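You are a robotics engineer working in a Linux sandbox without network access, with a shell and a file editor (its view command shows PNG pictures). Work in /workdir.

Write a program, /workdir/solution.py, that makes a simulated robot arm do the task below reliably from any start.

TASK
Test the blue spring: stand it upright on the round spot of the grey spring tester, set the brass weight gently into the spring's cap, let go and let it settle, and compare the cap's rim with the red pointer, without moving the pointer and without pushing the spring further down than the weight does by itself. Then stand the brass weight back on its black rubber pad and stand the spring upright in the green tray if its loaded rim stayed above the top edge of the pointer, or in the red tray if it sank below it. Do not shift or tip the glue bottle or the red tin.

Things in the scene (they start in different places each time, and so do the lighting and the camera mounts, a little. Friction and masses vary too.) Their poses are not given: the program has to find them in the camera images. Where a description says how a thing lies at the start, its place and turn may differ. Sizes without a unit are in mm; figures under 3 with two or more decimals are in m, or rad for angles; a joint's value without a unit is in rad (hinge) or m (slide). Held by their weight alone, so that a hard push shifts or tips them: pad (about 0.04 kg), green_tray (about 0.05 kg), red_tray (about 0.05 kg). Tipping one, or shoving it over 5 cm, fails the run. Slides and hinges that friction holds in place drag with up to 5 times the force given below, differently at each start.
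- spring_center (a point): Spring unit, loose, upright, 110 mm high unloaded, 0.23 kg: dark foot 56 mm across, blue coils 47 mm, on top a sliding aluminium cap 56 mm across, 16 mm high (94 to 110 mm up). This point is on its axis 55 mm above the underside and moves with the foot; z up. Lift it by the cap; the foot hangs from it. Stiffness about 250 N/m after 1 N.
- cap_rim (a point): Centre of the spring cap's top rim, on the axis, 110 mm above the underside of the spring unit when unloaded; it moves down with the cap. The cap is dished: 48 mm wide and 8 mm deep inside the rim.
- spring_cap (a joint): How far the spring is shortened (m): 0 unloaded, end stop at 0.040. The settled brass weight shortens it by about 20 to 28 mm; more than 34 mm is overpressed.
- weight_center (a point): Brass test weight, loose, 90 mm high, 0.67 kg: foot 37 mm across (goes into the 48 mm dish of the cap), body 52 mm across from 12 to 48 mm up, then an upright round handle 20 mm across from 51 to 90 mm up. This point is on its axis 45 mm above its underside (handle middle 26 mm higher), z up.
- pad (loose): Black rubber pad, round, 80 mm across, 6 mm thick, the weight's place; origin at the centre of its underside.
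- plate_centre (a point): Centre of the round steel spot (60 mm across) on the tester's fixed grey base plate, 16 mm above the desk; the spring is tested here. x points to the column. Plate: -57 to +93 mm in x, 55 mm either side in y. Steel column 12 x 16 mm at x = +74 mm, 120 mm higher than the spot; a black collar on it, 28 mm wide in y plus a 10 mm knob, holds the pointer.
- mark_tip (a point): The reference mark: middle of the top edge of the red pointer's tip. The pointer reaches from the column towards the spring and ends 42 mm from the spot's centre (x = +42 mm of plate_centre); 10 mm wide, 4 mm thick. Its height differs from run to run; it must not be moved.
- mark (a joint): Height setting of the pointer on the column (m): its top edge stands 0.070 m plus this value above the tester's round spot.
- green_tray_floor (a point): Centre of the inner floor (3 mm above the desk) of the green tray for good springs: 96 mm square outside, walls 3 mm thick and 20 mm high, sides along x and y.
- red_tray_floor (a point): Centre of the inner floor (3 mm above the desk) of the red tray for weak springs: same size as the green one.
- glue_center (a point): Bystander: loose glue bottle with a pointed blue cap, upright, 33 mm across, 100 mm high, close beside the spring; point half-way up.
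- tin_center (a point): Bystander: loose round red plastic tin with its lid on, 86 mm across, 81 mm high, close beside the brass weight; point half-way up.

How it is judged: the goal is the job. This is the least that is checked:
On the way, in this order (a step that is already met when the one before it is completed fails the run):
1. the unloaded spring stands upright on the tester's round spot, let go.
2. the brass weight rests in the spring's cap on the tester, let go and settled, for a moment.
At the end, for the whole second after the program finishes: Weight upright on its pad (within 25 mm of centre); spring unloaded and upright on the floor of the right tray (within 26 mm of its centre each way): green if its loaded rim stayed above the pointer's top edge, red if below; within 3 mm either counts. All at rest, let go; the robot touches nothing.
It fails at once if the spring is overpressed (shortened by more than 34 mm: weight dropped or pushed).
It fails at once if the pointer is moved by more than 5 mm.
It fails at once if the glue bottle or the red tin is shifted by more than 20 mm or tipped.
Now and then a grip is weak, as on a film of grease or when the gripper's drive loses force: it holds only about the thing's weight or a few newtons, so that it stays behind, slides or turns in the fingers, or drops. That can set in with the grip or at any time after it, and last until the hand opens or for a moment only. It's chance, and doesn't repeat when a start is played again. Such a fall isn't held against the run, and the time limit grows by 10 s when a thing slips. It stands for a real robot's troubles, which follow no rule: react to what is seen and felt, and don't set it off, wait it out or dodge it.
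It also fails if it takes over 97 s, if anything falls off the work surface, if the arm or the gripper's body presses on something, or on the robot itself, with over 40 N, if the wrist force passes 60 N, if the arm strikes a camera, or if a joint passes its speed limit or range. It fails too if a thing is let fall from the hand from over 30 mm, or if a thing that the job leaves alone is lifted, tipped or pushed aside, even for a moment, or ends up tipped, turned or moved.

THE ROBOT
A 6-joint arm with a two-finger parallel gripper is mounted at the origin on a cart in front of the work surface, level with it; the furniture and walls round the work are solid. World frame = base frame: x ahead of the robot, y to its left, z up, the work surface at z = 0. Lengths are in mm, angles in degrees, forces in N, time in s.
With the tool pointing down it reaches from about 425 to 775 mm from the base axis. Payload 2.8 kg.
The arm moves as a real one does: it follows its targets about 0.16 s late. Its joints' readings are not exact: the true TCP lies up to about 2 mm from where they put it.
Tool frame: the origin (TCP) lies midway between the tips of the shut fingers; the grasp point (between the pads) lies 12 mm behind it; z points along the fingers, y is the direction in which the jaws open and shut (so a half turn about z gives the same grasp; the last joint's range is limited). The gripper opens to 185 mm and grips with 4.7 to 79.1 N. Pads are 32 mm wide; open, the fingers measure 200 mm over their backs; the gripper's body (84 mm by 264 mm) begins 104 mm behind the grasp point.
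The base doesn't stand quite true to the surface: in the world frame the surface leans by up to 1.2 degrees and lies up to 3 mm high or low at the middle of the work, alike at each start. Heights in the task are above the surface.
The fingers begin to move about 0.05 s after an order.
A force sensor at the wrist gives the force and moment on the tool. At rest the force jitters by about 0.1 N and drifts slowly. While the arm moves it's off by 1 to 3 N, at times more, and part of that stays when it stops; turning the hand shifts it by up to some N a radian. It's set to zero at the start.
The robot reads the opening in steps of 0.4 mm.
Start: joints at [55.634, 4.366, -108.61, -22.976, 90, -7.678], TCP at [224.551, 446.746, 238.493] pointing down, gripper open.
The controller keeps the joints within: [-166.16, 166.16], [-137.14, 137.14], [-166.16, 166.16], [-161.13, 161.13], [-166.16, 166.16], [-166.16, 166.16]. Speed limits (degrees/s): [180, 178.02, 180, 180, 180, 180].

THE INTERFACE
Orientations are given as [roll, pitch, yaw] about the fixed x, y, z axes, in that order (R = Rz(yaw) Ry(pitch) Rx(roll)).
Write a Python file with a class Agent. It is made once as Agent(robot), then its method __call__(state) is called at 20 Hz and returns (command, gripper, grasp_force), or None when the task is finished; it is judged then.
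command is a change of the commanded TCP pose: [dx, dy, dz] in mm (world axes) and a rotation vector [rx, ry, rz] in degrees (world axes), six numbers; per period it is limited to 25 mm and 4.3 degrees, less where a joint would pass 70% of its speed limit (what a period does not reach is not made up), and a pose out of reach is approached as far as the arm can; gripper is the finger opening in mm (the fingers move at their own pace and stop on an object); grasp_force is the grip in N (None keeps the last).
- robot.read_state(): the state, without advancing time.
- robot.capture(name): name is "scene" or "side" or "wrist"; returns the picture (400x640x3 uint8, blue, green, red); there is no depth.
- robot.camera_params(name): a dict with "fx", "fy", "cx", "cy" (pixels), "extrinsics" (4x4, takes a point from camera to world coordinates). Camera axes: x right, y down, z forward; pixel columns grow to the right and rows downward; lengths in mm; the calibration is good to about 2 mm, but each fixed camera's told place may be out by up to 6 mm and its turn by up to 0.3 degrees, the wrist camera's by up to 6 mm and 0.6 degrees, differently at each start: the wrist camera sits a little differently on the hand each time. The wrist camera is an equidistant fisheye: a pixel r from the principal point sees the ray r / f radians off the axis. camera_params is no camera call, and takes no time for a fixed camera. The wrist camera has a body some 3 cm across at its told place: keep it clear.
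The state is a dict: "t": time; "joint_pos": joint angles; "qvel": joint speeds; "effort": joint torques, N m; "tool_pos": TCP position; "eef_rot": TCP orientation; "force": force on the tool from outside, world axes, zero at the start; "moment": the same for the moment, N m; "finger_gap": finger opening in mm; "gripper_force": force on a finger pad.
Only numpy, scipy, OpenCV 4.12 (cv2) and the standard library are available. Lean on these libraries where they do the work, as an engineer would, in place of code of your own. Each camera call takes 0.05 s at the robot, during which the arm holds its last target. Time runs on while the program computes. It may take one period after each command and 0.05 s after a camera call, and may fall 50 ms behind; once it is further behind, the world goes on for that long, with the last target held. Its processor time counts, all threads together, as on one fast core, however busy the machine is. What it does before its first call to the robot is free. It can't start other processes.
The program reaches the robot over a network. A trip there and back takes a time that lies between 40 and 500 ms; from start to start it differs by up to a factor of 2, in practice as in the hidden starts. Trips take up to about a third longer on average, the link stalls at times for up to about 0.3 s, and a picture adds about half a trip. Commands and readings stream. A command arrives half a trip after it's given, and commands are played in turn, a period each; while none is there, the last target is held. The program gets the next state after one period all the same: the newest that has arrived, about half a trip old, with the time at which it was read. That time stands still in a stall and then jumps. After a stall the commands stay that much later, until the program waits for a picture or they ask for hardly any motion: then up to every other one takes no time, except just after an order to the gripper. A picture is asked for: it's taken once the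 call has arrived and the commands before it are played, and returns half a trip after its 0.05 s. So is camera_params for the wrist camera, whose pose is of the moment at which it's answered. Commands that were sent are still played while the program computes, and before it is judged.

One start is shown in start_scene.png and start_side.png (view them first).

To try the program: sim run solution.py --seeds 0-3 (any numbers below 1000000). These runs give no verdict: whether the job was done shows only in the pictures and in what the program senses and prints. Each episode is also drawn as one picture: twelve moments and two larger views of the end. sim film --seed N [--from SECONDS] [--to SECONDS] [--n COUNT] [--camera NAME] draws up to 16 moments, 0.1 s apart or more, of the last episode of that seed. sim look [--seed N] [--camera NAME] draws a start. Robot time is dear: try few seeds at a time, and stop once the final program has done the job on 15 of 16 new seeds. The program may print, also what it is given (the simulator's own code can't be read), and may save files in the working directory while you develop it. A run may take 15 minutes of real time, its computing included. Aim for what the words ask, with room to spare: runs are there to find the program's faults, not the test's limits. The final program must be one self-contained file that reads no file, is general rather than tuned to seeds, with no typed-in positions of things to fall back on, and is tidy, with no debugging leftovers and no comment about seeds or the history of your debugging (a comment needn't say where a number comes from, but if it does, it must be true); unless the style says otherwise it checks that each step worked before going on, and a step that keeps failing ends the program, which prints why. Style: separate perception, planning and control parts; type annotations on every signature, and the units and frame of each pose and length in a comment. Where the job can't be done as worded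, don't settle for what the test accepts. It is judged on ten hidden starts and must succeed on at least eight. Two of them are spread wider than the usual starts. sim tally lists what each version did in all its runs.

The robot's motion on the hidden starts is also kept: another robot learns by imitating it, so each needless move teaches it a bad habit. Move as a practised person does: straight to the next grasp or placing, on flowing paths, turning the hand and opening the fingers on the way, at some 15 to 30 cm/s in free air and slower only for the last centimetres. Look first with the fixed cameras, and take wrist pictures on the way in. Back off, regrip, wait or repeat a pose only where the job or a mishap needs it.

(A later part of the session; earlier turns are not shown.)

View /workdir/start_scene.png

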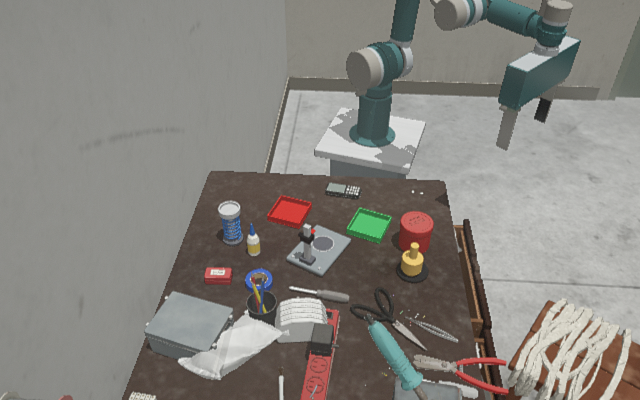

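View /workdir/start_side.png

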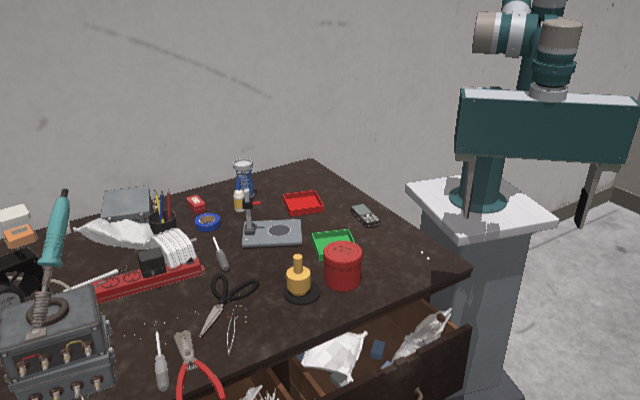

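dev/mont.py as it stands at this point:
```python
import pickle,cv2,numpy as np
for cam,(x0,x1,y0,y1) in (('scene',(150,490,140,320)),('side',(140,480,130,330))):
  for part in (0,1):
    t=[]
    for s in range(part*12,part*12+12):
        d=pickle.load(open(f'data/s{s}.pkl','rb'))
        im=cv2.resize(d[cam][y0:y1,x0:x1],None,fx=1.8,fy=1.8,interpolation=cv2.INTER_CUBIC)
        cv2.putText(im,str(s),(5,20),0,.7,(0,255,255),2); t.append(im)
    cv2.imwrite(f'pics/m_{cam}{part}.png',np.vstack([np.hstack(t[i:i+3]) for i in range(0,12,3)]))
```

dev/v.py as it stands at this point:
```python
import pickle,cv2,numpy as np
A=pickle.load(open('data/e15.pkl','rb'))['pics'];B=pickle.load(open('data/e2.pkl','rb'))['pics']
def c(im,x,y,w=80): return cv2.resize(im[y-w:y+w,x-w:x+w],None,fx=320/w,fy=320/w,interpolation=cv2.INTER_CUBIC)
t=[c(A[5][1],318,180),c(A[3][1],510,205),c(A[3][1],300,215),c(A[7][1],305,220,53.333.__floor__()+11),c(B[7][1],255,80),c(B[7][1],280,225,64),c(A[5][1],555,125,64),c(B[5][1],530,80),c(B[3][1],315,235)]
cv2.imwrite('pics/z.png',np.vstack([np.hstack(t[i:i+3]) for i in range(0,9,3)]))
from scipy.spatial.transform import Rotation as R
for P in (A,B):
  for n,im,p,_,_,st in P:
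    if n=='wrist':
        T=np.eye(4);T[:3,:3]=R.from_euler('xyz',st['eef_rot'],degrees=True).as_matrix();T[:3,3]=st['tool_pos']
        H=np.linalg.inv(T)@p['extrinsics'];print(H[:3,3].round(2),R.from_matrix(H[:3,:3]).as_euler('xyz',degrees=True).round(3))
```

```bash
cd /workdir; mkdir -p parts; cat > parts/a_head.py <<'E'
"""Spring test: load the spring on the tester, compare its rim with the pointer, sort it.

Units are mm, s and N; angles are in rad unless a name or comment says degrees.
Frames:
  world  the robot's base frame.
  desk   the world frame leaned and raised so that z = 0 is the work surface.
  tool   origin at the TCP, z along the fingers, y along the jaws.
  thing  origin at the centre of a thing's underside, z up.
A "pose" is [x, y, z, yaw] in the desk frame; the hand's pose is that of the TCP, with the
fingers pointing straight at the desk. A "transform" is a 4x4 matrix with its shift in mm.
"""
from __future__ import annotations

from collections.abc import Generator, Iterable, Sequence
from dataclasses import dataclass
from functools import cached_property
from typing import Any

import cv2
import numpy as np
from scipy.spatial.transform import Rotation

Array = np.ndarray
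State = dict[str, Any]
Order = tuple[list[float], float, float]  # TCP step (world, mm and degrees), opening (mm), grip (N)

cv2.setNumThreads(1)


class TaskError(Exception):
    """A step failed and cannot be made good."""


def transform(shift: Sequence[float], rotvec: Sequence[float] = (0.0, 0.0, 0.0)) -> Array:
    """Transform from a shift (mm) and a rotation vector (rad)."""
    matrix = np.eye(4)
    matrix[:3, :3] = cv2.Rodrigues(np.array(rotvec, float))[0]
    matrix[:3, 3] = shift
    return matrix


def apply(matrix: Array, points: Array) -> Array:
    """Points (..., 3, mm) carried through a transform."""
    return points @ matrix[:3, :3].T + matrix[:3, 3]


def tool_transform(state: State) -> Array:
    """Tool-to-world transform as the joints read it."""
    turn = Rotation.from_euler("xyz", state["eef_rot"], degrees=True)
    return transform(state["tool_pos"], turn.as_rotvec())


E
cat > parts/b_perc.py <<'E'
# ======================================================================================
# Perception: shapes
# ======================================================================================

EDGE_SPACING = 3.0  # mm between the points sampled along an edge


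@dataclass(frozen=True, eq=False)
class Prism:
    """An upright convex part of a thing (thing frame, mm)."""

    corners: Array  # (n, 2), anticlockwise
    bottom: float
    top: float
    tint: str = ""  # colour channel that is higher on the part than round it
    edges: str = ""  # edges to fit: outline along the t(op), s(ides), b(ottom); F: whole top face

    @cached_property
    def faces(self) -> tuple[Array, Array]:
        """Outward normals and offsets (mm) of the side faces, the top and the bottom."""
        along = np.roll(self.corners, -1, 0) - self.corners
        side = np.c_[along[:, 1], -along[:, 0]] / np.linalg.norm(along, axis=1)[:, None]
        normals = np.r_[np.c_[side, np.zeros(len(side))], [[0, 0, 1], [0, 0, -1]]]
        return normals, np.r_[(side * self.corners).sum(1), self.top, -self.bottom]

    @cached_property
    def edge_points(self) -> tuple[Array, Array, Array]:
        """Points on the edges to fit (mm), their directions, and the two faces meeting there."""
        n = len(self.corners)
        low, high = (np.c_[self.corners, np.full(n, z)] for z in (self.bottom, self.top))
        rows = []
        for i in range(n):
            j = (i + 1) % n
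            for kinds, a, b, other in (("tF", high[i], high[j], n), ("b", low[i], low[j], n + 1),
                                       ("s", low[j], high[j], j)):
                if set(kinds) & set(self.edges):
                    length = np.linalg.norm(b - a)
                    count = max(1, round(length / EDGE_SPACING))
                    rows += [[*(a + (b - a) * (k + 0.5) / count), *((b - a) / length), i, other]
                             for k in range(count)]
        table = np.array(rows).reshape(-1, 8)
        return table[:, :3], table[:, 3:6], table[:, 6:].astype(int)

    def outline(self, eye: Array) -> tuple[Array, Array, Array]:
        """Edge points (mm) seen from `eye` (thing frame), their directions and outward normals."""
        points, directions, pairs = self.edge_points
        normals, offsets = self.faces
        front = (normals @ eye > offsets)[pairs]
        seen = front[:, 0] != front[:, 1]
        on_top = (pairs[:, 1] == len(self.corners)) & ("F" in self.edges)
        outward = normals[pairs].sum(1)
        outward[on_top] = normals[pairs[on_top, 0]]
        seen |= on_top
        return points[seen], directions[seen], outward[seen]

    def hides(self, points: Array, eye: Array, margin: float) -> Array:
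        """Which points the part, grown by `margin` mm, hides from `eye` (thing frame, mm)."""
        normals, offsets = self.faces
        room = offsets + margin - points @ normals.T
        rate = (eye - points) @ normals.T
        share = room / np.where(np.abs(rate) < 1e-9, 1e-9, rate)
        enter = np.where(rate < 0, share, 0.0).max(1)
        return enter < np.where(rate >= 0, share, 1.0).min(1)


def cylinder(radius: float, bottom: float, top: float, tint: str = "", edges: str = "") -> Prism:
    """Upright cylinder on a thing's axis (mm)."""
    count = 36 if edges and radius > 15 else 16
    angles = np.arange(count) * 2 * np.pi / count
    return Prism(radius * np.c_[np.cos(angles), np.sin(angles)], bottom, top, tint, edges)


def box(x: tuple[float, float], y: tuple[float, float], z: tuple[float, float],
        tint: str = "", edges: str = "") -> Prism:
    """Box from its extents (mm)."""
    corners = np.array([[x[0], y[0]], [x[1], y[0]], [x[1], y[1]], [x[0], y[1]]], float)
    return Prism(corners, z[0], z[1], tint, edges)


# Heights in mm above the desk or a thing's underside.
SPOT_HEIGHT = 16.0
PAD_HEIGHT = 6.0
TRAY_FLOOR = 3.0
SPRING_HEIGHT = 110.0
DISH_DEPTH = 8.0
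WEIGHT_HEIGHT = 90.0

# Thing frames, mm. The tester's origin is under its spot; the pointer's is above the spot, level
# with its top edge. The spring's origin sinks with its cap.
SHAPES: dict[str, tuple[Prism, ...]] = {
    "spring": (cylinder(28, 94, SPRING_HEIGHT, "bright", "Fsb"), cylinder(24, 0, 93)),
    "weight": (cylinder(26, 12, 48, "brass", "tsb"), cylinder(10, 51, WEIGHT_HEIGHT, "brass", "ts")),
    "tin": (cylinder(43, 62, 81, "red", "ts"), cylinder(41.5, 0, 62, "red", "sb")),
    "glue": (cylinder(16.5, 8, 40, "brass", "sb"), cylinder(16.5, 40, 62),
             cylinder(4.5, 70, 100, "blue", "s")),
    "green": (box((-48, 48), (-48, 48), (0, 20), "green", "tsb"),),
    "red": (box((-48, 48), (-48, 48), (0, 20), "red", "tsb"),),
    "tester": (box((-56.5, 92.5), (-54.5, 54.5), (0, 14.5), "bright", "F"),
               cylinder(30, 15, SPOT_HEIGHT, "dark", "F"),
               box((68, 80), (-8, 8), (SPOT_HEIGHT, 136), "bright", "F"),
               box((61, 87), (-17, 17), (SPOT_HEIGHT, 26))),
    "pointer": (box((42, 62), (-5, 5), (-4, 0), "red", "tsb"), box((62, 86), (-24, 14), (-12, 8))),
}


def hand_shape(gap: float) -> tuple[Prism, ...]:
    """The gripper as the wrist camera sees it (tool frame, mm) at an opening in mm."""
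    parts = [box((-42, 42), (-132, 132), (-260, -155))]
    for side in (-1, 1):
        inner, pad, back, rail = side * (gap / 2 + np.array([0.0, PAD_T, 11.0, 60.0]))
        parts += [box((-PAD_W, PAD_W), sorted((inner, pad)), (PAD_Z0, PAD_Z1), "dark", "tsb"),
                  box((-16, 16), sorted((pad + side, back)), (-155, 0)),
                  box((-20, 20), sorted((pad, rail)), (-155, -116))]
    return tuple(parts)

PAD_T, PAD_W, PAD_Z0, PAD_Z1 = 2.5, 16, -50, 0

# ======================================================================================
# Perception: pictures
# ======================================================================================

def tint_of(colour: Array, tint: str) -> Array:
    """A colour channel of BGR values (..., 3) that changes little with the lighting."""
    blue, green, red = (colour[..., i] for i in range(3))
    if tint == "red":
        return (red - np.maximum(green, blue)) / (red + 10)
    if tint == "green":
        return (green - np.maximum(red, blue)) / (green + 10)
    if tint == "blue":
        return (blue - red) / (np.maximum(blue, red) + 10)
    if tint == "brass":
        return (np.minimum(red, green) - blue) / (green + 10)
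    return np.log(blue + green + 20) * (0.5 if tint == "bright" else -0.5)


@dataclass
class Picture:
    """A picture with what the robot told about it."""

    camera: str
    image: Array  # BGR, float32
    lens: dict[str, Any]  # fx, fy, cx, cy in pixels
    mount: Array  # told camera-to-world transform; camera-to-tool for the wrist camera
    tool: Array  # tool-to-world transform as read
    gap: float  # finger opening, mm

    def pixels(self, points: Array) -> Array:
        """Pixel coordinates of points in the camera frame (..., 3, mm)."""
        if self.camera == "wrist":
            off_axis = np.hypot(points[..., :1], points[..., 1:2]) + 1e-9
            flat = points[..., :2] * np.arctan2(off_axis, points[..., 2:]) / off_axis
        else:
            flat = points[..., :2] / points[..., 2:]
        return flat * (self.lens["fx"], self.lens["fy"]) + (self.lens["cx"], self.lens["cy"])


@dataclass
class EdgeSet:
    """The visible model edge points of one thing in one picture."""

    picture: Picture
    thing: str
    points: Array  # (n, 3), thing frame, mm
    normals: Array  # (n, 2), outward, in the picture
    tints: Array  # (n,) channel names


def find_edges(edges: EdgeSet, pixels: Array, reach: Array) -> tuple[Array, Array]:
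    """Distance (pixels) along each normal to the picture's edge, and the trust in it (0 to 1)."""
    step = 0.5
    half = int(min(2.5 * reach.max() + 3, 30) / step)
    offsets = np.arange(-half, half + 1) * step
    where = pixels[:, None] + offsets[:, None] * edges.normals[:, None]
    colours = cv2.remap(edges.picture.image, where.astype(np.float32), None, cv2.INTER_LINEAR,
                        borderMode=cv2.BORDER_REPLICATE)
    channel = np.zeros(colours.shape[:2], np.float32)
    for tint in set(edges.tints):
        channel[edges.tints == tint] = tint_of(colours[edges.tints == tint], tint)
    offsets = offsets[2:-2]
    drop = channel[:, :-4] - channel[:, 4:]
    best = (drop * np.exp(-0.5 * (offsets / reach[:, None]) ** 2)).argmax(1)
    rows = np.arange(len(best))[:, None]
    near = np.clip(best[:, None] + np.arange(-3, 4), 0, len(offsets) - 1)
    slope = ((colours[rows, near + 1] - colours[rows, near + 3]) ** 2).sum(2) + 1e-6
    slope *= (drop[rows, near] > 0) + 1e-6
    distance = (slope * offsets[near]).sum(1) / slope.sum(1)
    return distance, np.clip((drop[rows, near].max(1) - 0.03) / 0.12, 0, 1)


# ======================================================================================
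# Perception: the scene estimate
# ======================================================================================

class Scene:
    """Joint estimate (an iterated Kalman filter) of the things, the desk and the cameras' errors.

    Its blocks: a pose per thing; "pointer", the height of its top edge above the desk (mm);
    "desk", its lean about x and y (rad) and height (mm); "arm", true minus read TCP position
    (world, mm); per camera, a shift (mm) and turn (rad) in the camera's own frame.
    """

    def __init__(self) -> None:
        fixed, wrist = [3.5] * 3 + [0.003] * 3, [3.5] * 3 + [0.006] * 3
        spreads = {"desk": [0.012, 0.012, 2.0], "arm": [1.0] * 3, "scene": fixed, "side": fixed,
                   "wrist": wrist, **{name: [1.0] * 4 for name in SHAPES}, "pointer": [1.0]}
        ends = np.cumsum([len(spread) for spread in spreads.values()])
        self.blocks = {name: np.arange(end - len(spread), end)
                       for (name, spread), end in zip(spreads.items(), ends)}
        self.mean = np.zeros(ends[-1])
        self.covariance = np.diag(np.concatenate(list(spreads.values())) ** 2)
        self.known: set[str] = set()
        self.last_tcp: Array | None = None  # world, mm, at the last wrist picture

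    def __getitem__(self, name: str) -> Array:
        return self.mean[self.blocks[name]]

    def spread(self, name: str) -> Array:
        """Standard deviations of a block, in its units."""
        return np.sqrt(np.diag(self.covariance)[self.blocks[name]])

    def put(self, name: str, value: Sequence[float], spread: Sequence[float]) -> None:
        """Start a thing's block afresh."""
        block = self.blocks[name]
        self.mean[block] = value
        self.covariance[block] = self.covariance[:, block] = 0.0
        self.covariance[block, block] = np.square(spread)
        self.known.add(name)

    def desk_to_world(self, mean: Array | None = None) -> Array:
        """Desk-to-world transform; the desk leans about a point in the middle of the reach."""
        lean_x, lean_y, height = (self.mean if mean is None else mean)[self.blocks["desk"]]
        matrix = transform((0, 0, height), (lean_x, lean_y, 0))
        middle = np.array([600.0, 0.0, 0.0])
        matrix[:3, 3] += middle - matrix[:3, :3] @ middle
        return matrix

    def desk_to_arm(self) -> Array:
        """Transform from the desk frame to the world frame as the joints read it."""
        return transform(-self["arm"]) @ self.desk_to_world()

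    def thing_to_camera(self, thing: str, picture: Picture, mean: Array | None = None) -> Array:
        """Transform into a picture's camera frame from that of a thing, the "desk" or the "hand"."""
        mean = self.mean if mean is None else mean
        error = mean[self.blocks[picture.camera]]
        camera = picture.mount @ transform(error[:3], error[3:])
        tool = transform(mean[self.blocks["arm"]]) @ picture.tool
        if picture.camera == "wrist":
            camera = tool @ camera
        if thing == "hand":
            return np.linalg.solve(camera, tool)
        pose = np.zeros(4)
        if thing == "pointer":
            pose = mean[self.blocks["tester"]]
            pose[2] = mean[self.blocks["pointer"]][0]
        elif thing != "desk":
            pose = mean[self.blocks[thing]]
        return np.linalg.solve(camera, self.desk_to_world(mean) @ transform(pose[:3], (0, 0, pose[3])))

    def project(self, thing: str, picture: Picture, points: Array, mean: Array | None = None) -> Array:
        """Pixels of points given in a thing's frame (mm)."""
        return picture.pixels(apply(self.thing_to_camera(thing, picture, mean), points))

    def visible_edges(self, picture: Picture, things: Iterable[str]) -> list[EdgeSet]:
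        """The edges of `things` that lie in the picture and that nothing known hides."""
        shapes = {name: SHAPES[name] for name in sorted(self.known)} | {"hand": hand_shape(picture.gap)}
        to_camera = {name: self.thing_to_camera(name, picture) for name in shapes}
        from_camera = {name: np.linalg.inv(matrix) for name, matrix in to_camera.items()}
        found = [(name, part, *part.outline(from_camera[name][:3, 3]))
                 for name in things for part in shapes[name] if part.edges]
        seen_from = np.concatenate([apply(to_camera[name], points) for name, _, points, _, _ in found])
        counts = [len(item[2]) for item in found]
        owner = np.repeat([item[0] for item in found], counts)
        tints = np.repeat([item[1].tint for item in found], counts)
        pixels = picture.pixels(seen_from)
        size = picture.image.shape[1::-1]
        visible = ((pixels > 4) & (pixels < np.subtract(size, 5))).all(1)
        for name, parts in shapes.items():
            local, eye = apply(from_camera[name], seen_from), from_camera[name][:3, 3]
            rays = (local - eye) / np.linalg.norm(local - eye, axis=1)[:, None]
            for part in parts:
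                centre = np.r_[part.corners.mean(0), (part.bottom + part.top) / 2]
                radius = np.linalg.norm(np.r_[part.corners[0], part.top] - centre) + 3
                near = np.linalg.norm(np.cross(rays, centre - eye), axis=1) < radius
                for test, margin in ((owner == name, -0.7), (owner != name, 1.5)):
                    test = np.flatnonzero(test & near & visible)
                    if len(test):
                        visible[test] = ~part.hides(local[test], eye, margin)
        points, directions, outward = (np.concatenate([item[i] for item in found]) for i in (2, 3, 4))
        sets = []
        for name in things:
            mine = visible & (owner == name)
            if mine.sum() >= 6:
                along, out = (picture.pixels(apply(to_camera[name], points[mine] + 0.1 * v[mine]))
                              - pixels[mine] for v in (directions, outward))
                normals = along[:, ::-1] * (1, -1) / (np.linalg.norm(along, axis=1)[:, None] + 1e-12)
                normals *= np.sign((normals * out).sum(1))[:, None]
                sets.append(EdgeSet(picture, name, points[mine], normals, tints[mine]))
        return sets

    def jacobian(self, edges: EdgeSet) -> Array:
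        """How far (pixels) each edge point moves along its normal per unit of each unknown."""
        picture, thing = edges.picture, edges.thing
        names = [picture.camera]
        if thing != "hand":
            names += ["desk", thing] + ["tester"] * (thing == "pointer") + ["arm"] * (picture.camera == "wrist")
        base = self.project(thing, picture, edges.points)
        result = np.zeros((len(base), len(self.mean)))
        for index in np.concatenate([self.blocks[name] for name in names]):
            nudged = self.mean.copy()
            nudged[index] += 1e-4
            moved = self.project(thing, picture, edges.points, nudged) - base
            result[:, index] = (moved * edges.normals).sum(1) / 1e-4
        return result

    def update(self, pictures: Sequence[Picture], things: Iterable[str]) -> dict[str, float]:
        """Fit `things` to the pictures; returns the share of each one's visible edge that matched."""
        things = list(things)
        for picture in pictures:
            if picture.camera == "wrist":
                if self.last_tcp is not None:
                    drift = 0.004 * np.linalg.norm(picture.tool[:3, 3] - self.last_tcp)
                    self.covariance[self.blocks["arm"], self.blocks["arm"]] += drift ** 2
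                self.last_tcp = picture.tool[:3, 3]
        prior, prior_information = self.mean.copy(), np.linalg.inv(self.covariance)
        for doubt in (1.0, 0.1):
            sets = [edges for picture in pictures for edges in self.visible_edges(
                picture, [name for name in things if name != "hand" or picture.camera == "wrist"])]
            if not sets:
                return dict.fromkeys(things, 0.0)
            jacobians = [self.jacobian(edges) for edges in sets]
            spreads = [doubt * np.sqrt(((j @ self.covariance) * j).sum(1)) for j in jacobians]
            jacobian = np.concatenate(jacobians)
            for shrink in (1.0, 0.7, 0.45, 0.25, 0.1) if doubt == 1.0 else (1.0, 0.3, 0.0):
                reaches = [1.2 + 1.5 * shrink * spread for spread in spreads]
                distance, trust = np.concatenate(
                    [find_edges(edges, self.project(edges.thing, edges.picture, edges.points), reach)
                     for edges, reach in zip(sets, reaches)], axis=1)
                scale = 0.5 * np.concatenate(reaches)
                step = np.zeros_like(prior)
                for _ in range(3):
                    miss = distance - jacobian @ step
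                    weighted = jacobian.T * (trust / (1 + (miss / scale) ** 2) / (0.5 + scale ** 2))
                    information = prior_information + weighted @ jacobian
                    step = np.linalg.solve(
                        information, weighted @ distance + prior_information @ (prior - self.mean))
                self.mean += step
        self.covariance = np.linalg.inv(information)
        matched = (np.abs(distance - jacobian @ step) < 1.0) & (trust > 0.3)
        owner = np.concatenate([[edges.thing] * len(edges.points) for edges in sets])
        self.debug = (sets, distance - jacobian @ step, trust)
        return {name: float(matched[owner == name].sum() / max((owner == name).sum(), 10))
                for name in things}


# ======================================================================================
# Perception: first search with the fixed cameras
# ======================================================================================

CELL = 3.0  # mm, grid on which things are searched for
GRID = np.stack(np.meshgrid(np.arange(150, 830, CELL), np.arange(-520, 520, CELL), indexing="ij"), -1)
KERNEL = np.stack(np.meshgrid(*[np.arange(-43, 44) * CELL] * 2, indexing="ij"), -1)
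WALL_GAP = 25.0  # mm from the desk's right-hand edge to the wall behind it

# Level slices through the upright things: colour, height above the underside and radius (mm).
SLICES = {
    "tin": (("red", 5, 41), ("red", 40, 41), ("red", 78, 43)),
    "weight": (("brass", 16, 26), ("brass", 46, 26), ("brass", 69, 10), ("brass", 87, 10)),
    "spring": (("blue", 25, 23), ("blue", 55, 23), ("blue", 75, 23), ("pale", 98, 28), ("pale", 108, 28)),
    "glue": (("brass", 15, 16), ("brass", 32, 16), ("pale", 58, 14), ("blue", 80, 5)),
}


def ramp(value: Array, low: float, high: float) -> Array:
    """0 at `low`, 1 at `high`, clipped."""
    return np.clip((value - low) / (high - low), 0, 1)


def footprint(x: tuple[float, float], half_width: float, yaw: float) -> Array:
    """Grid kernel of a rectangle (mm) turned by `yaw`."""
    along, across = KERNEL @ (np.cos(yaw), np.sin(yaw)), KERNEL @ (-np.sin(yaw), np.cos(yaw))
    return ((along >= x[0]) & (along <= x[1]) & (np.abs(across) <= half_width)).astype(np.float32)


def disc(radius: float) -> Array:
    """Grid kernel of a disc (mm)."""
    return (np.linalg.norm(KERNEL, axis=2) <= radius).astype(np.float32)


class Survey:
    """Searches the desk for things by laying the fixed cameras' colour masks over level slices."""

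    def __init__(self, scene: Scene, pictures: Sequence[Picture]) -> None:
        self.scene, self.pictures = scene, pictures
        radius = np.linalg.norm(GRID, axis=2)
        self.region = (radius > 340) & (radius < 790) & (GRID[..., 0] > 250)
        self.masks = []
        for picture in pictures:
            image = picture.image
            blue, red = image[..., 0], image[..., 2]
            desk = np.median(self.flatten(picture, blue, 0)[self.region & (np.abs(GRID[..., 1]) < 300)])
            self.masks.append({
                "red": ramp(tint_of(image, "red"), 0.3, 0.45),
                "green": ramp(tint_of(image, "green"), 0.15, 0.3),
                "blue": ramp(tint_of(image, "blue"), 0.2, 0.4),
                "brass": ramp(tint_of(image, "brass"), 0.2, 0.35),
                "pale": ramp(blue / desk, 1.4, 1.9) * ramp(np.abs(blue - red) / (blue + red + 1), 0.2, 0.12)})

    def flatten(self, picture: Picture, image: Array, height: float) -> Array:
        """A picture-sized image resampled on the grid at a height (mm) above the desk."""
        cells = np.array([[0, 0], [0, -1], [-1, -1], [-1, 0]]) % GRID.shape[:2]
        corners = np.c_[GRID[cells[:, 0], cells[:, 1]], np.full(4, height)]
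        warp = cv2.getPerspectiveTransform(np.float32(self.scene.project("desk", picture, corners)),
                                           np.float32(cells[:, ::-1]))
        return cv2.warpPerspective(image, warp, GRID.shape[1::-1])

    def layer(self, colour: str, height: float) -> Array:
        """The cameras' mean mask of a colour on the grid at a height (mm) above the desk."""
        return np.mean([self.flatten(picture, masks[colour], height)
                        for picture, masks in zip(self.pictures, self.masks)], 0)

    def peak(self, score: Array) -> tuple[float, Array]:
        """The best score in the search region and its place (desk frame, mm)."""
        score = cv2.GaussianBlur(score, (0, 0), 1.5) * self.region
        cell = np.unravel_index(score.argmax(), score.shape)
        return float(score[cell]), GRID[cell]

    def wall(self) -> tuple[Array, float]:
        """The wall on the robot's right: normal (into it) and offset in the desk frame (mm)."""
        pale = self.layer("pale", 0).astype(np.float32)
        best = (0.0, np.zeros(2), 0.0)
        offsets, along = np.arange(300, 700, CELL), np.arange(250, 700, 2 * CELL)
        for angle in np.radians(np.arange(-30, 30.1, 1.0)):
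            normal, tangent = np.array([np.sin(angle), -np.cos(angle)]), np.array([np.cos(angle), np.sin(angle)])
            cells = (offsets[:, None, None] * normal + along[:, None] * tangent - GRID[0, 0]) / CELL
            profile = cv2.remap(pale, np.float32(cells[..., ::-1]), None, cv2.INTER_LINEAR).mean(1)
            rise = profile[4:] - profile[:-4]
            if rise.max() > best[0]:
                best = (rise.max(), normal, offsets[rise.argmax() + 2])
        if best[0] < 0.25:
            raise TaskError("cannot see where the desk meets the wall")
        self.region &= GRID @ best[1] < best[2]
        return best[1], best[2] + WALL_GAP

    def upright(self, name: str, base: float = 0.0) -> tuple[float, Array]:
        """Score (0 to 1) and place (desk frame, mm) of a thing standing `base` mm above the desk."""
        score = np.ones(GRID.shape[:2], np.float32)
        for colour, height, radius in SLICES[name]:
            size = 2 * round(radius / CELL) + 1
            kernel = cv2.getStructuringElement(cv2.MORPH_ELLIPSE, (size, size)).astype(np.float32)
            score *= cv2.filter2D(self.layer(colour, base + height), -1, kernel / kernel.sum()).clip(0) + 0.05
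        return self.peak(score ** (1 / len(SLICES[name])))

    def rule_out(self, name: str, colour: str) -> None:
        """Mark the pixels of a thing already found as saying little about a colour."""
        for picture, masks in zip(self.pictures, self.masks):
            for part in SHAPES[name]:
                corners = np.array([[*xy, z] for xy in part.corners * 1.05 for z in (part.bottom, part.top)])
                hull = cv2.convexHull(np.int32(self.scene.project(name, picture, corners).round()))
                cv2.fillConvexPoly(masks[colour], hull, 0.3)

    def flat(self, colour: str, height: float, x: tuple[float, float], half_width: float,
             yaws: Array, hole: float = 0.0) -> tuple[float, Array, float]:
        """Score, place (desk frame, mm) and yaw of a level rectangle (mm) with a dark round hole."""
        layer = self.layer(colour, height)
        results = []
        for yaw in yaws:
            inside = footprint(x, half_width, yaw)
            border = footprint((x[0] - 16, x[1] + 16), half_width + 16, yaw) - inside
            kernel = inside / inside.sum() - 0.6 * border / border.sum()
            if hole:
                kernel -= 0.3 * (disc(hole) / disc(hole).sum() - inside / inside.sum())
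            results.append((*self.peak(cv2.filter2D(layer, -1, kernel)), yaw))
        return max(results, key=lambda result: result[0])

    def pointer_height(self) -> float:
        """Height (mm above the desk) at which the pointer is red and its collar black."""
        heights = np.arange(60.0, 136.0)
        score = np.zeros(len(heights))
        for picture, masks in zip(self.pictures, self.masks):
            dark = ramp(picture.image.max(2), 60, 25)
            for image, xs, drops in ((masks["red"], (45, 50, 55, 60), (2,)), (dark, (70, 74, 78), (-5, 2, 9))):
                points = np.array([[[x, 0, z - drop] for x in xs for drop in drops] for z in heights])
                pixels = np.float32(self.scene.project("tester", picture, points))
                score += cv2.remap(image, pixels, None, cv2.INTER_LINEAR).mean(1)
        return float(heights[cv2.GaussianBlur(score[None], (0, 0), 2.0).argmax()])


def survey_desk(scene: Scene, pictures: Sequence[Picture]) -> tuple[Array, float]:
    """Find every thing in the fixed cameras' pictures; returns the wall (see Survey.wall)."""
    survey = Survey(scene, pictures)
    wall = survey.wall()
    scores = {}
    for name, base, colour in (("tin", 0.0, "red"), ("weight", PAD_HEIGHT, "brass"),
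                               ("spring", 0.0, "pale"), ("glue", 0.0, "pale")):
        scores[name], place = survey.upright(name, base)
        scene.put(name, [*place, base, 0], [7, 7, 0.2, 1e-3])
        survey.rule_out(name, colour)
    for name in ("green", "red"):
        scores[name], place, yaw = survey.flat(name, 10, (-50, 50), 50, np.radians(np.arange(-45, 45, 9)))
        scene.put(name, [*place, 0, yaw], [7, 7, 0.2, 0.1])
    scores["tester"], place, yaw = survey.flat("pale", 14, (-57, 93), 55, np.radians(np.arange(-90, 91, 6)), 28)
    scene.put("tester", [*place, 0, yaw], [7, 7, 0.1, 0.07])
    print(scores)
    missing = [name for name, score in scores.items() if score < 0.25]
    if missing:
        raise TaskError(f"cannot find: {', '.join(missing)}")
    scene.update(pictures, sorted(scene.known))
    scene.put("pointer", [survey.pointer_height()], [4.0])
    return wall


E
cat > dev/off.py <<'E'
import pickle,sys,types,time,numpy as np,cv2
src=open('/workdir/parts/a_head.py').read()+open('/workdir/parts/b_perc.py').read()
M=types.ModuleType('M');sys.modules['M']=M;exec(compile(src,'M','exec'),M.__dict__)
np.set_printoptions(precision=2,suppress=True,linewidth=200)
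def pic(n,im,p,st):
    T=M.tool_transform(st);E=p['extrinsics']
    return M.Picture(n,im.astype('f4'),p,np.linalg.solve(T,E) if n=='wrist' else E,T,st['finger_gap'])
def draw(sc,p,k=3):
    im=cv2.resize((255*(p.image/255)**.75).astype('u1'),None,fx=k,fy=k,interpolation=cv2.INTER_CUBIC)
    sets,miss,tr=sc.debug;i=0
    for e in sets:
        n=len(e.points)
        if e.picture is p:
            for uv,m,t in zip(sc.project(e.thing,p,e.points),miss[i:i+n],tr[i:i+n]):
                cv2.circle(im,tuple(int(round(x*16)) for x in (uv+.5)*k-.5),20,(255,0,255) if t<.3 or abs(m)>1 else (255,255,0),-1,cv2.LINE_AA,4)
        i+=n
    return im
def r(d): return {k:round(v,2) for k,v in d.items()}
E
cat > dev/t1.py <<'E'
from off import *
t=[]
for s in range(24):
    d=pickle.load(open(f'data/s{s}.pkl','rb'));P=[pic(n,d[n],d[n+'_p'],d['state']) for n in('scene','side')]
    sc=M.Scene();t0=time.process_time();w=M.survey_desk(sc,P);h0=sc['pointer'];q=sc.update(P,sorted(sc.known))
    print(s,round(time.process_time()-t0,2),w,sc['desk']*[57.3,57.3,1],h0,sc['pointer'],sc.spread('pointer'),r(q))
    if s in (2,8,13,19): t.append(np.hstack([draw(sc,P[0])[440:900,520:1420],draw(sc,P[1])[440:900,520:1420]]))
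cv2.imwrite('pics/z.png',np.vstack(t))
E
export OPENBLAS_NUM_THREADS=1; python3 dev/t1.py | sed 's/\([0-9]\.[0-9][0-9]\)[0-9]*/\1/g'
```

View /workdir/pics/z.png

```text
{'tin': 0.91, 'weight': 0.79, 'spring': 0.70, 'glue': 0.66, 'green': 0.77, 'red': 0.75, 'tester': 0.67}
0 0.56 (array([ 0.26, -0.97]), np.float64(526.0)) [ 0.96  0.55 -0.83] [114.] [113.9] [0.67] {'glue': 0.79, 'green': 1.0, 'pointer': 1.0, 'red': 1.0, 'spring': 1.0, 'tester': 0.79, 'tin': 0.93, 'weight': 0.86}
{'tin': 0.96, 'weight': 0.94, 'spring': 0.61, 'glue': 0.41, 'green': 0.73, 'red': 0.68, 'tester': 0.70}
1 0.45 (array([ 0.26, -0.97]), np.float64(526.0)) [ 0.73  0.54 -1.34] [94.] [97.62] [0.83] {'glue': 0.94, 'green': 1.0, 'pointer': 1.0, 'red': 1.0, 'spring': 0.79, 'tester': 0.85, 'tin': 0.89, 'weight': 0.86}
{'tin': 0.91, 'weight': 0.94, 'spring': 0.65, 'glue': 0.41, 'green': 0.78, 'red': 0.78, 'tester': 0.70}
2 0.42 (array([ 0.26, -0.97]), np.float64(520.0)) [ 0.53  0.26 -3.25] [105.] [107.26] [0.7] {'glue': 1.0, 'green': 0.97, 'pointer': 1.0, 'red': 1.0, 'spring': 0.64, 'tester': 0.69, 'tin': 0.89, 'weight': 0.85}
{'tin': 0.94, 'weight': 0.68, 'spring': 0.70, 'glue': 0.64, 'green': 0.75, 'red': 0.74, 'tester': 0.67}
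3 0.45 (array([ 0.26, -0.97]), np.float64(532.0)) [ 0.72  0.38 -0.17] [89.] [90.48] [0.73] {'glue': 0.86, 'green': 0.97, 'pointer': 1.0, 'red': 0.97, 'spring': 0.94, 'tester': 0.92, 'tin': 1.0, 'weight': 0.91}
{'tin': 0.88, 'weight': 0.93, 'spring': 0.62, 'glue': 0.60, 'green': 0.77, 'red': 0.77, 'tester': 0.65}
4 0.46 (array([ 0.26, -0.97]), np.float64(508.0)) [ 0.55  0.5  -1.11] [107.] [108.35] [0.72] {'glue': 0.95, 'green': 0.95, 'pointer': 0.97, 'red': 0.97, 'spring': 0.89, 'tester': 0.88, 'tin': 0.98, 'weight': 0.85}
{'tin': 0.96, 'weight': 0.95, 'spring': 0.63, 'glue': 0.55, 'green': 0.71, 'red': 0.76, 'tester': 0.67}
5 0.46 (array([ 0.26, -0.97]), np.float64(517.0)) [ 0.6   0.25 -0.83] [87.] [90.08] [0.75] {'glue': 0.93, 'green': 0.99, 'pointer': 1.0, 'red': 0.99, 'spring': 0.83, 'tester': 0.83, 'tin': 0.97, 'weight': 0.86}
{'tin': 0.93, 'weight': 0.76, 'spring': 0.68, 'glue': 0.62, 'green': 0.77, 'red': 0.75, 'tester': 0.72}
6 0.46 (array([ 0.24, -0.97]), np.float64(502.0)) [ 0.91  0.09 -1.24] [117.] [119.45] [0.69] {'glue': 0.84, 'green': 0.99, 'pointer': 1.0, 'red': 1.0, 'spring': 0.99, 'tester': 0.77, 'tin': 1.0, 'weight': 0.86}
{'tin': 0.96, 'weight': 0.92, 'spring': 0.64, 'glue': 0.72, 'green': 0.74, 'red': 0.75, 'tester': 0.67}
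7 0.46 (array([ 0.26, -0.97]), np.float64(523.0)) [ 1.03  0.34 -0.95] [95.] [97.41] [0.69] {'glue': 0.85, 'green': 1.0, 'pointer': 1.0, 'red': 1.0, 'spring': 0.97, 'tester': 0.92, 'tin': 0.95, 'weight': 0.87}
{'tin': 0.96, 'weight': 0.78, 'spring': 0.58, 'glue': 0.61, 'green': 0.75, 'red': 0.66, 'tester': 0.60}
8 0.46 (array([ 0.26, -0.97]), np.float64(532.0)) [ 1.07  0.41 -0.16] [97.] [95.45] [1.9] {'glue': 0.87, 'green': 0.99, 'pointer': 0.12, 'red': 0.98, 'spring': 0.98, 'tester': 0.85, 'tin': 0.97, 'weight': 0.86}
{'tin': 0.91, 'weight': 0.72, 'spring': 0.70, 'glue': 0.68, 'green': 0.76, 'red': 0.77, 'tester': 0.64}
9 0.46 (array([ 0.26, -0.97]), np.float64(523.0)) [ 1.13  0.34 -2.7 ] [108.] [110.32] [0.84] {'glue': 0.86, 'green': 0.97, 'pointer': 1.0, 'red': 0.98, 'spring': 0.99, 'tester': 0.85, 'tin': 1.0, 'weight': 0.91}
{'tin': 0.94, 'weight': 0.95, 'spring': 0.56, 'glue': 0.54, 'green': 0.68, 'red': 0.76, 'tester': 0.70}
10 0.47 (array([ 0.26, -0.97]), np.float64(523.0)) [ 0.65  0.4  -1.1 ] [105.] [104.84] [0.72] {'glue': 0.89, 'green': 0.99, 'pointer': 1.0, 'red': 1.0, 'spring': 0.91, 'tester': 0.81, 'tin': 0.99, 'weight': 0.85}
{'tin': 0.95, 'weight': 0.87, 'spring': 0.75, 'glue': 0.65, 'green': 0.73, 'red': 0.72, 'tester': 0.70}
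11 0.48 (array([ 0.26, -0.97]), np.float64(535.0)) [0.74 0.62 0.07] [93.] [93.54] [0.74] {'glue': 0.87, 'green': 0.97, 'pointer': 0.97, 'red': 0.92, 'spring': 0.85, 'tester': 0.69, 'tin': 0.85, 'weight': 0.87}
{'tin': 0.88, 'weight': 0.78, 'spring': 0.70, 'glue': 0.48, 'green': 0.72, 'red': 0.76, 'tester': 0.71}
12 0.49 (array([ 0.28, -0.96]), np.float64(535.0)) [ 0.7   0.18 -0.81] [97.] [98.97] [0.76] {'glue': 0.91, 'green': 0.98, 'pointer': 1.0, 'red': 1.0, 'spring': 0.98, 'tester': 0.86, 'tin': 0.93, 'weight': 0.87}
{'tin': 0.97, 'weight': 0.84, 'spring': 0.71, 'glue': 0.64, 'green': 0.75, 'red': 0.74, 'tester': 0.65}
13 0.5 (array([ 0.26, -0.97]), np.float64(526.0)) [0.92 0.38 0.36] [87.] [89.62] [0.7] {'glue': 0.78, 'green': 1.0, 'pointer': 1.0, 'red': 1.0, 'spring': 0.94, 'tester': 0.84, 'tin': 0.98, 'weight': 0.9}
{'tin': 0.92, 'weight': 0.95, 'spring': 0.61, 'glue': 0.63, 'green': 0.75, 'red': 0.63, 'tester': 0.75}
14 0.48 (array([ 0.26, -0.97]), np.float64(514.0)) [ 0.84  0.38 -1.4 ] [105.] [107.87] [0.79] {'glue': 0.93, 'green': 1.0, 'pointer': 1.0, 'red': 1.0, 'spring': 0.78, 'tester': 0.81, 'tin': 0.82, 'weight': 0.84}
{'tin': 0.92, 'weight': 0.82, 'spring': 0.68, 'glue': 0.68, 'green': 0.68, 'red': 0.75, 'tester': 0.72}
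15 0.5 (array([ 0.26, -0.97]), np.float64(511.0)) [ 0.96  0.41 -2.09] [104.] [106.27] [0.7] {'glue': 0.93, 'green': 0.99, 'pointer': 1.0, 'red': 0.99, 'spring': 0.99, 'tester': 0.82, 'tin': 0.99, 'weight': 0.85}
{'tin': 0.96, 'weight': 0.88, 'spring': 0.70, 'glue': 0.69, 'green': 0.76, 'red': 0.76, 'tester': 0.69}
16 0.54 (array([ 0.26, -0.97]), np.float64(523.0)) [ 0.99  0.18 -1.71] [105.] [107.67] [0.74] {'glue': 0.82, 'green': 0.98, 'pointer': 1.0, 'red': 0.99, 'spring': 0.97, 'tester': 0.85, 'tin': 0.93, 'weight': 0.88}
{'tin': 0.95, 'weight': 0.96, 'spring': 0.65, 'glue': 0.52, 'green': 0.74, 'red': 0.73, 'tester': 0.72}
17 0.53 (array([ 0.26, -0.97]), np.float64(532.0)) [ 0.59  0.55 -0.4 ] [92.] [94.58] [0.73] {'glue': 0.85, 'green': 0.99, 'pointer': 1.0, 'red': 1.0, 'spring': 0.76, 'tester': 0.72, 'tin': 0.86, 'weight': 0.85}
{'tin': 0.94, 'weight': 0.77, 'spring': 0.62, 'glue': 0.59, 'green': 0.77, 'red': 0.58, 'tester': 0.70}
18 0.55 (array([ 0.26, -0.97]), np.float64(523.0)) [ 1.    0.35 -1.15] [117.] [118.83] [0.68] {'glue': 0.88, 'green': 0.99, 'pointer': 1.0, 'red': 0.99, 'spring': 0.98, 'tester': 0.8, 'tin': 0.95, 'weight': 0.92}
{'tin': 0.95, 'weight': 0.87, 'spring': 0.69, 'glue': 0.67, 'green': 0.77, 'red': 0.58, 'tester': 0.55}
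19 0.54 (array([ 0.26, -0.97]), np.float64(535.0)) [ 0.94  0.34 -0.52] [96.] [97.83] [0.7] {'glue': 0.92, 'green': 0.97, 'pointer': 1.0, 'red': 1.0, 'spring': 0.99, 'tester': 0.8, 'tin': 0.98, 'weight': 0.87}
{'tin': 0.96, 'weight': 0.91, 'spring': 0.70, 'glue': 0.73, 'green': 0.62, 'red': 0.62, 'tester': 0.70}
20 0.56 (array([ 0.26, -0.97]), np.float64(529.0)) [ 0.84  0.12 -0.69] [98.] [99.43] [0.8] {'glue': 0.88, 'green': 1.0, 'pointer': 1.0, 'red': 1.0, 'spring': 0.96, 'tester': 0.8, 'tin': 0.98, 'weight': 0.84}
{'tin': 0.91, 'weight': 0.83, 'spring': 0.72, 'glue': 0.69, 'green': 0.76, 'red': 0.74, 'tester': 0.67}
21 0.55 (array([ 0.28, -0.96]), np.float64(517.0)) [ 0.99  0.21 -1.01] [105.] [107.89] [0.69] {'glue': 0.85, 'green': 0.99, 'pointer': 1.0, 'red': 0.98, 'spring': 0.97, 'tester': 0.85, 'tin': 1.0, 'weight': 0.86}
{'tin': 0.86, 'weight': 0.94, 'spring': 0.52, 'glue': 0.71, 'green': 0.76, 'red': 0.72, 'tester': 0.75}
22 0.54 (array([ 0.28, -0.96]), np.float64(526.0)) [ 0.68  0.61 -1.54] [101.] [103.29] [0.82] {'glue': 0.91, 'green': 0.96, 'pointer': 1.0, 'red': 1.0, 'spring': 0.91, 'tester': 0.85, 'tin': 0.94, 'weight': 0.83}
{'tin': 0.95, 'weight': 0.87, 'spring': 0.73, 'glue': 0.72, 'green': 0.75, 'red': 0.70, 'tester': 0.75}
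23 0.54 (array([ 0.26, -0.97]), np.float64(526.0)) [ 0.98  0.22 -0.56] [106.] [107.83] [0.67] {'glue': 0.87, 'green': 1.0, 'pointer': 1.0, 'red': 1.0, 'spring': 0.88, 'tester': 0.72, 'tin': 0.87, 'weight': 0.87}
```

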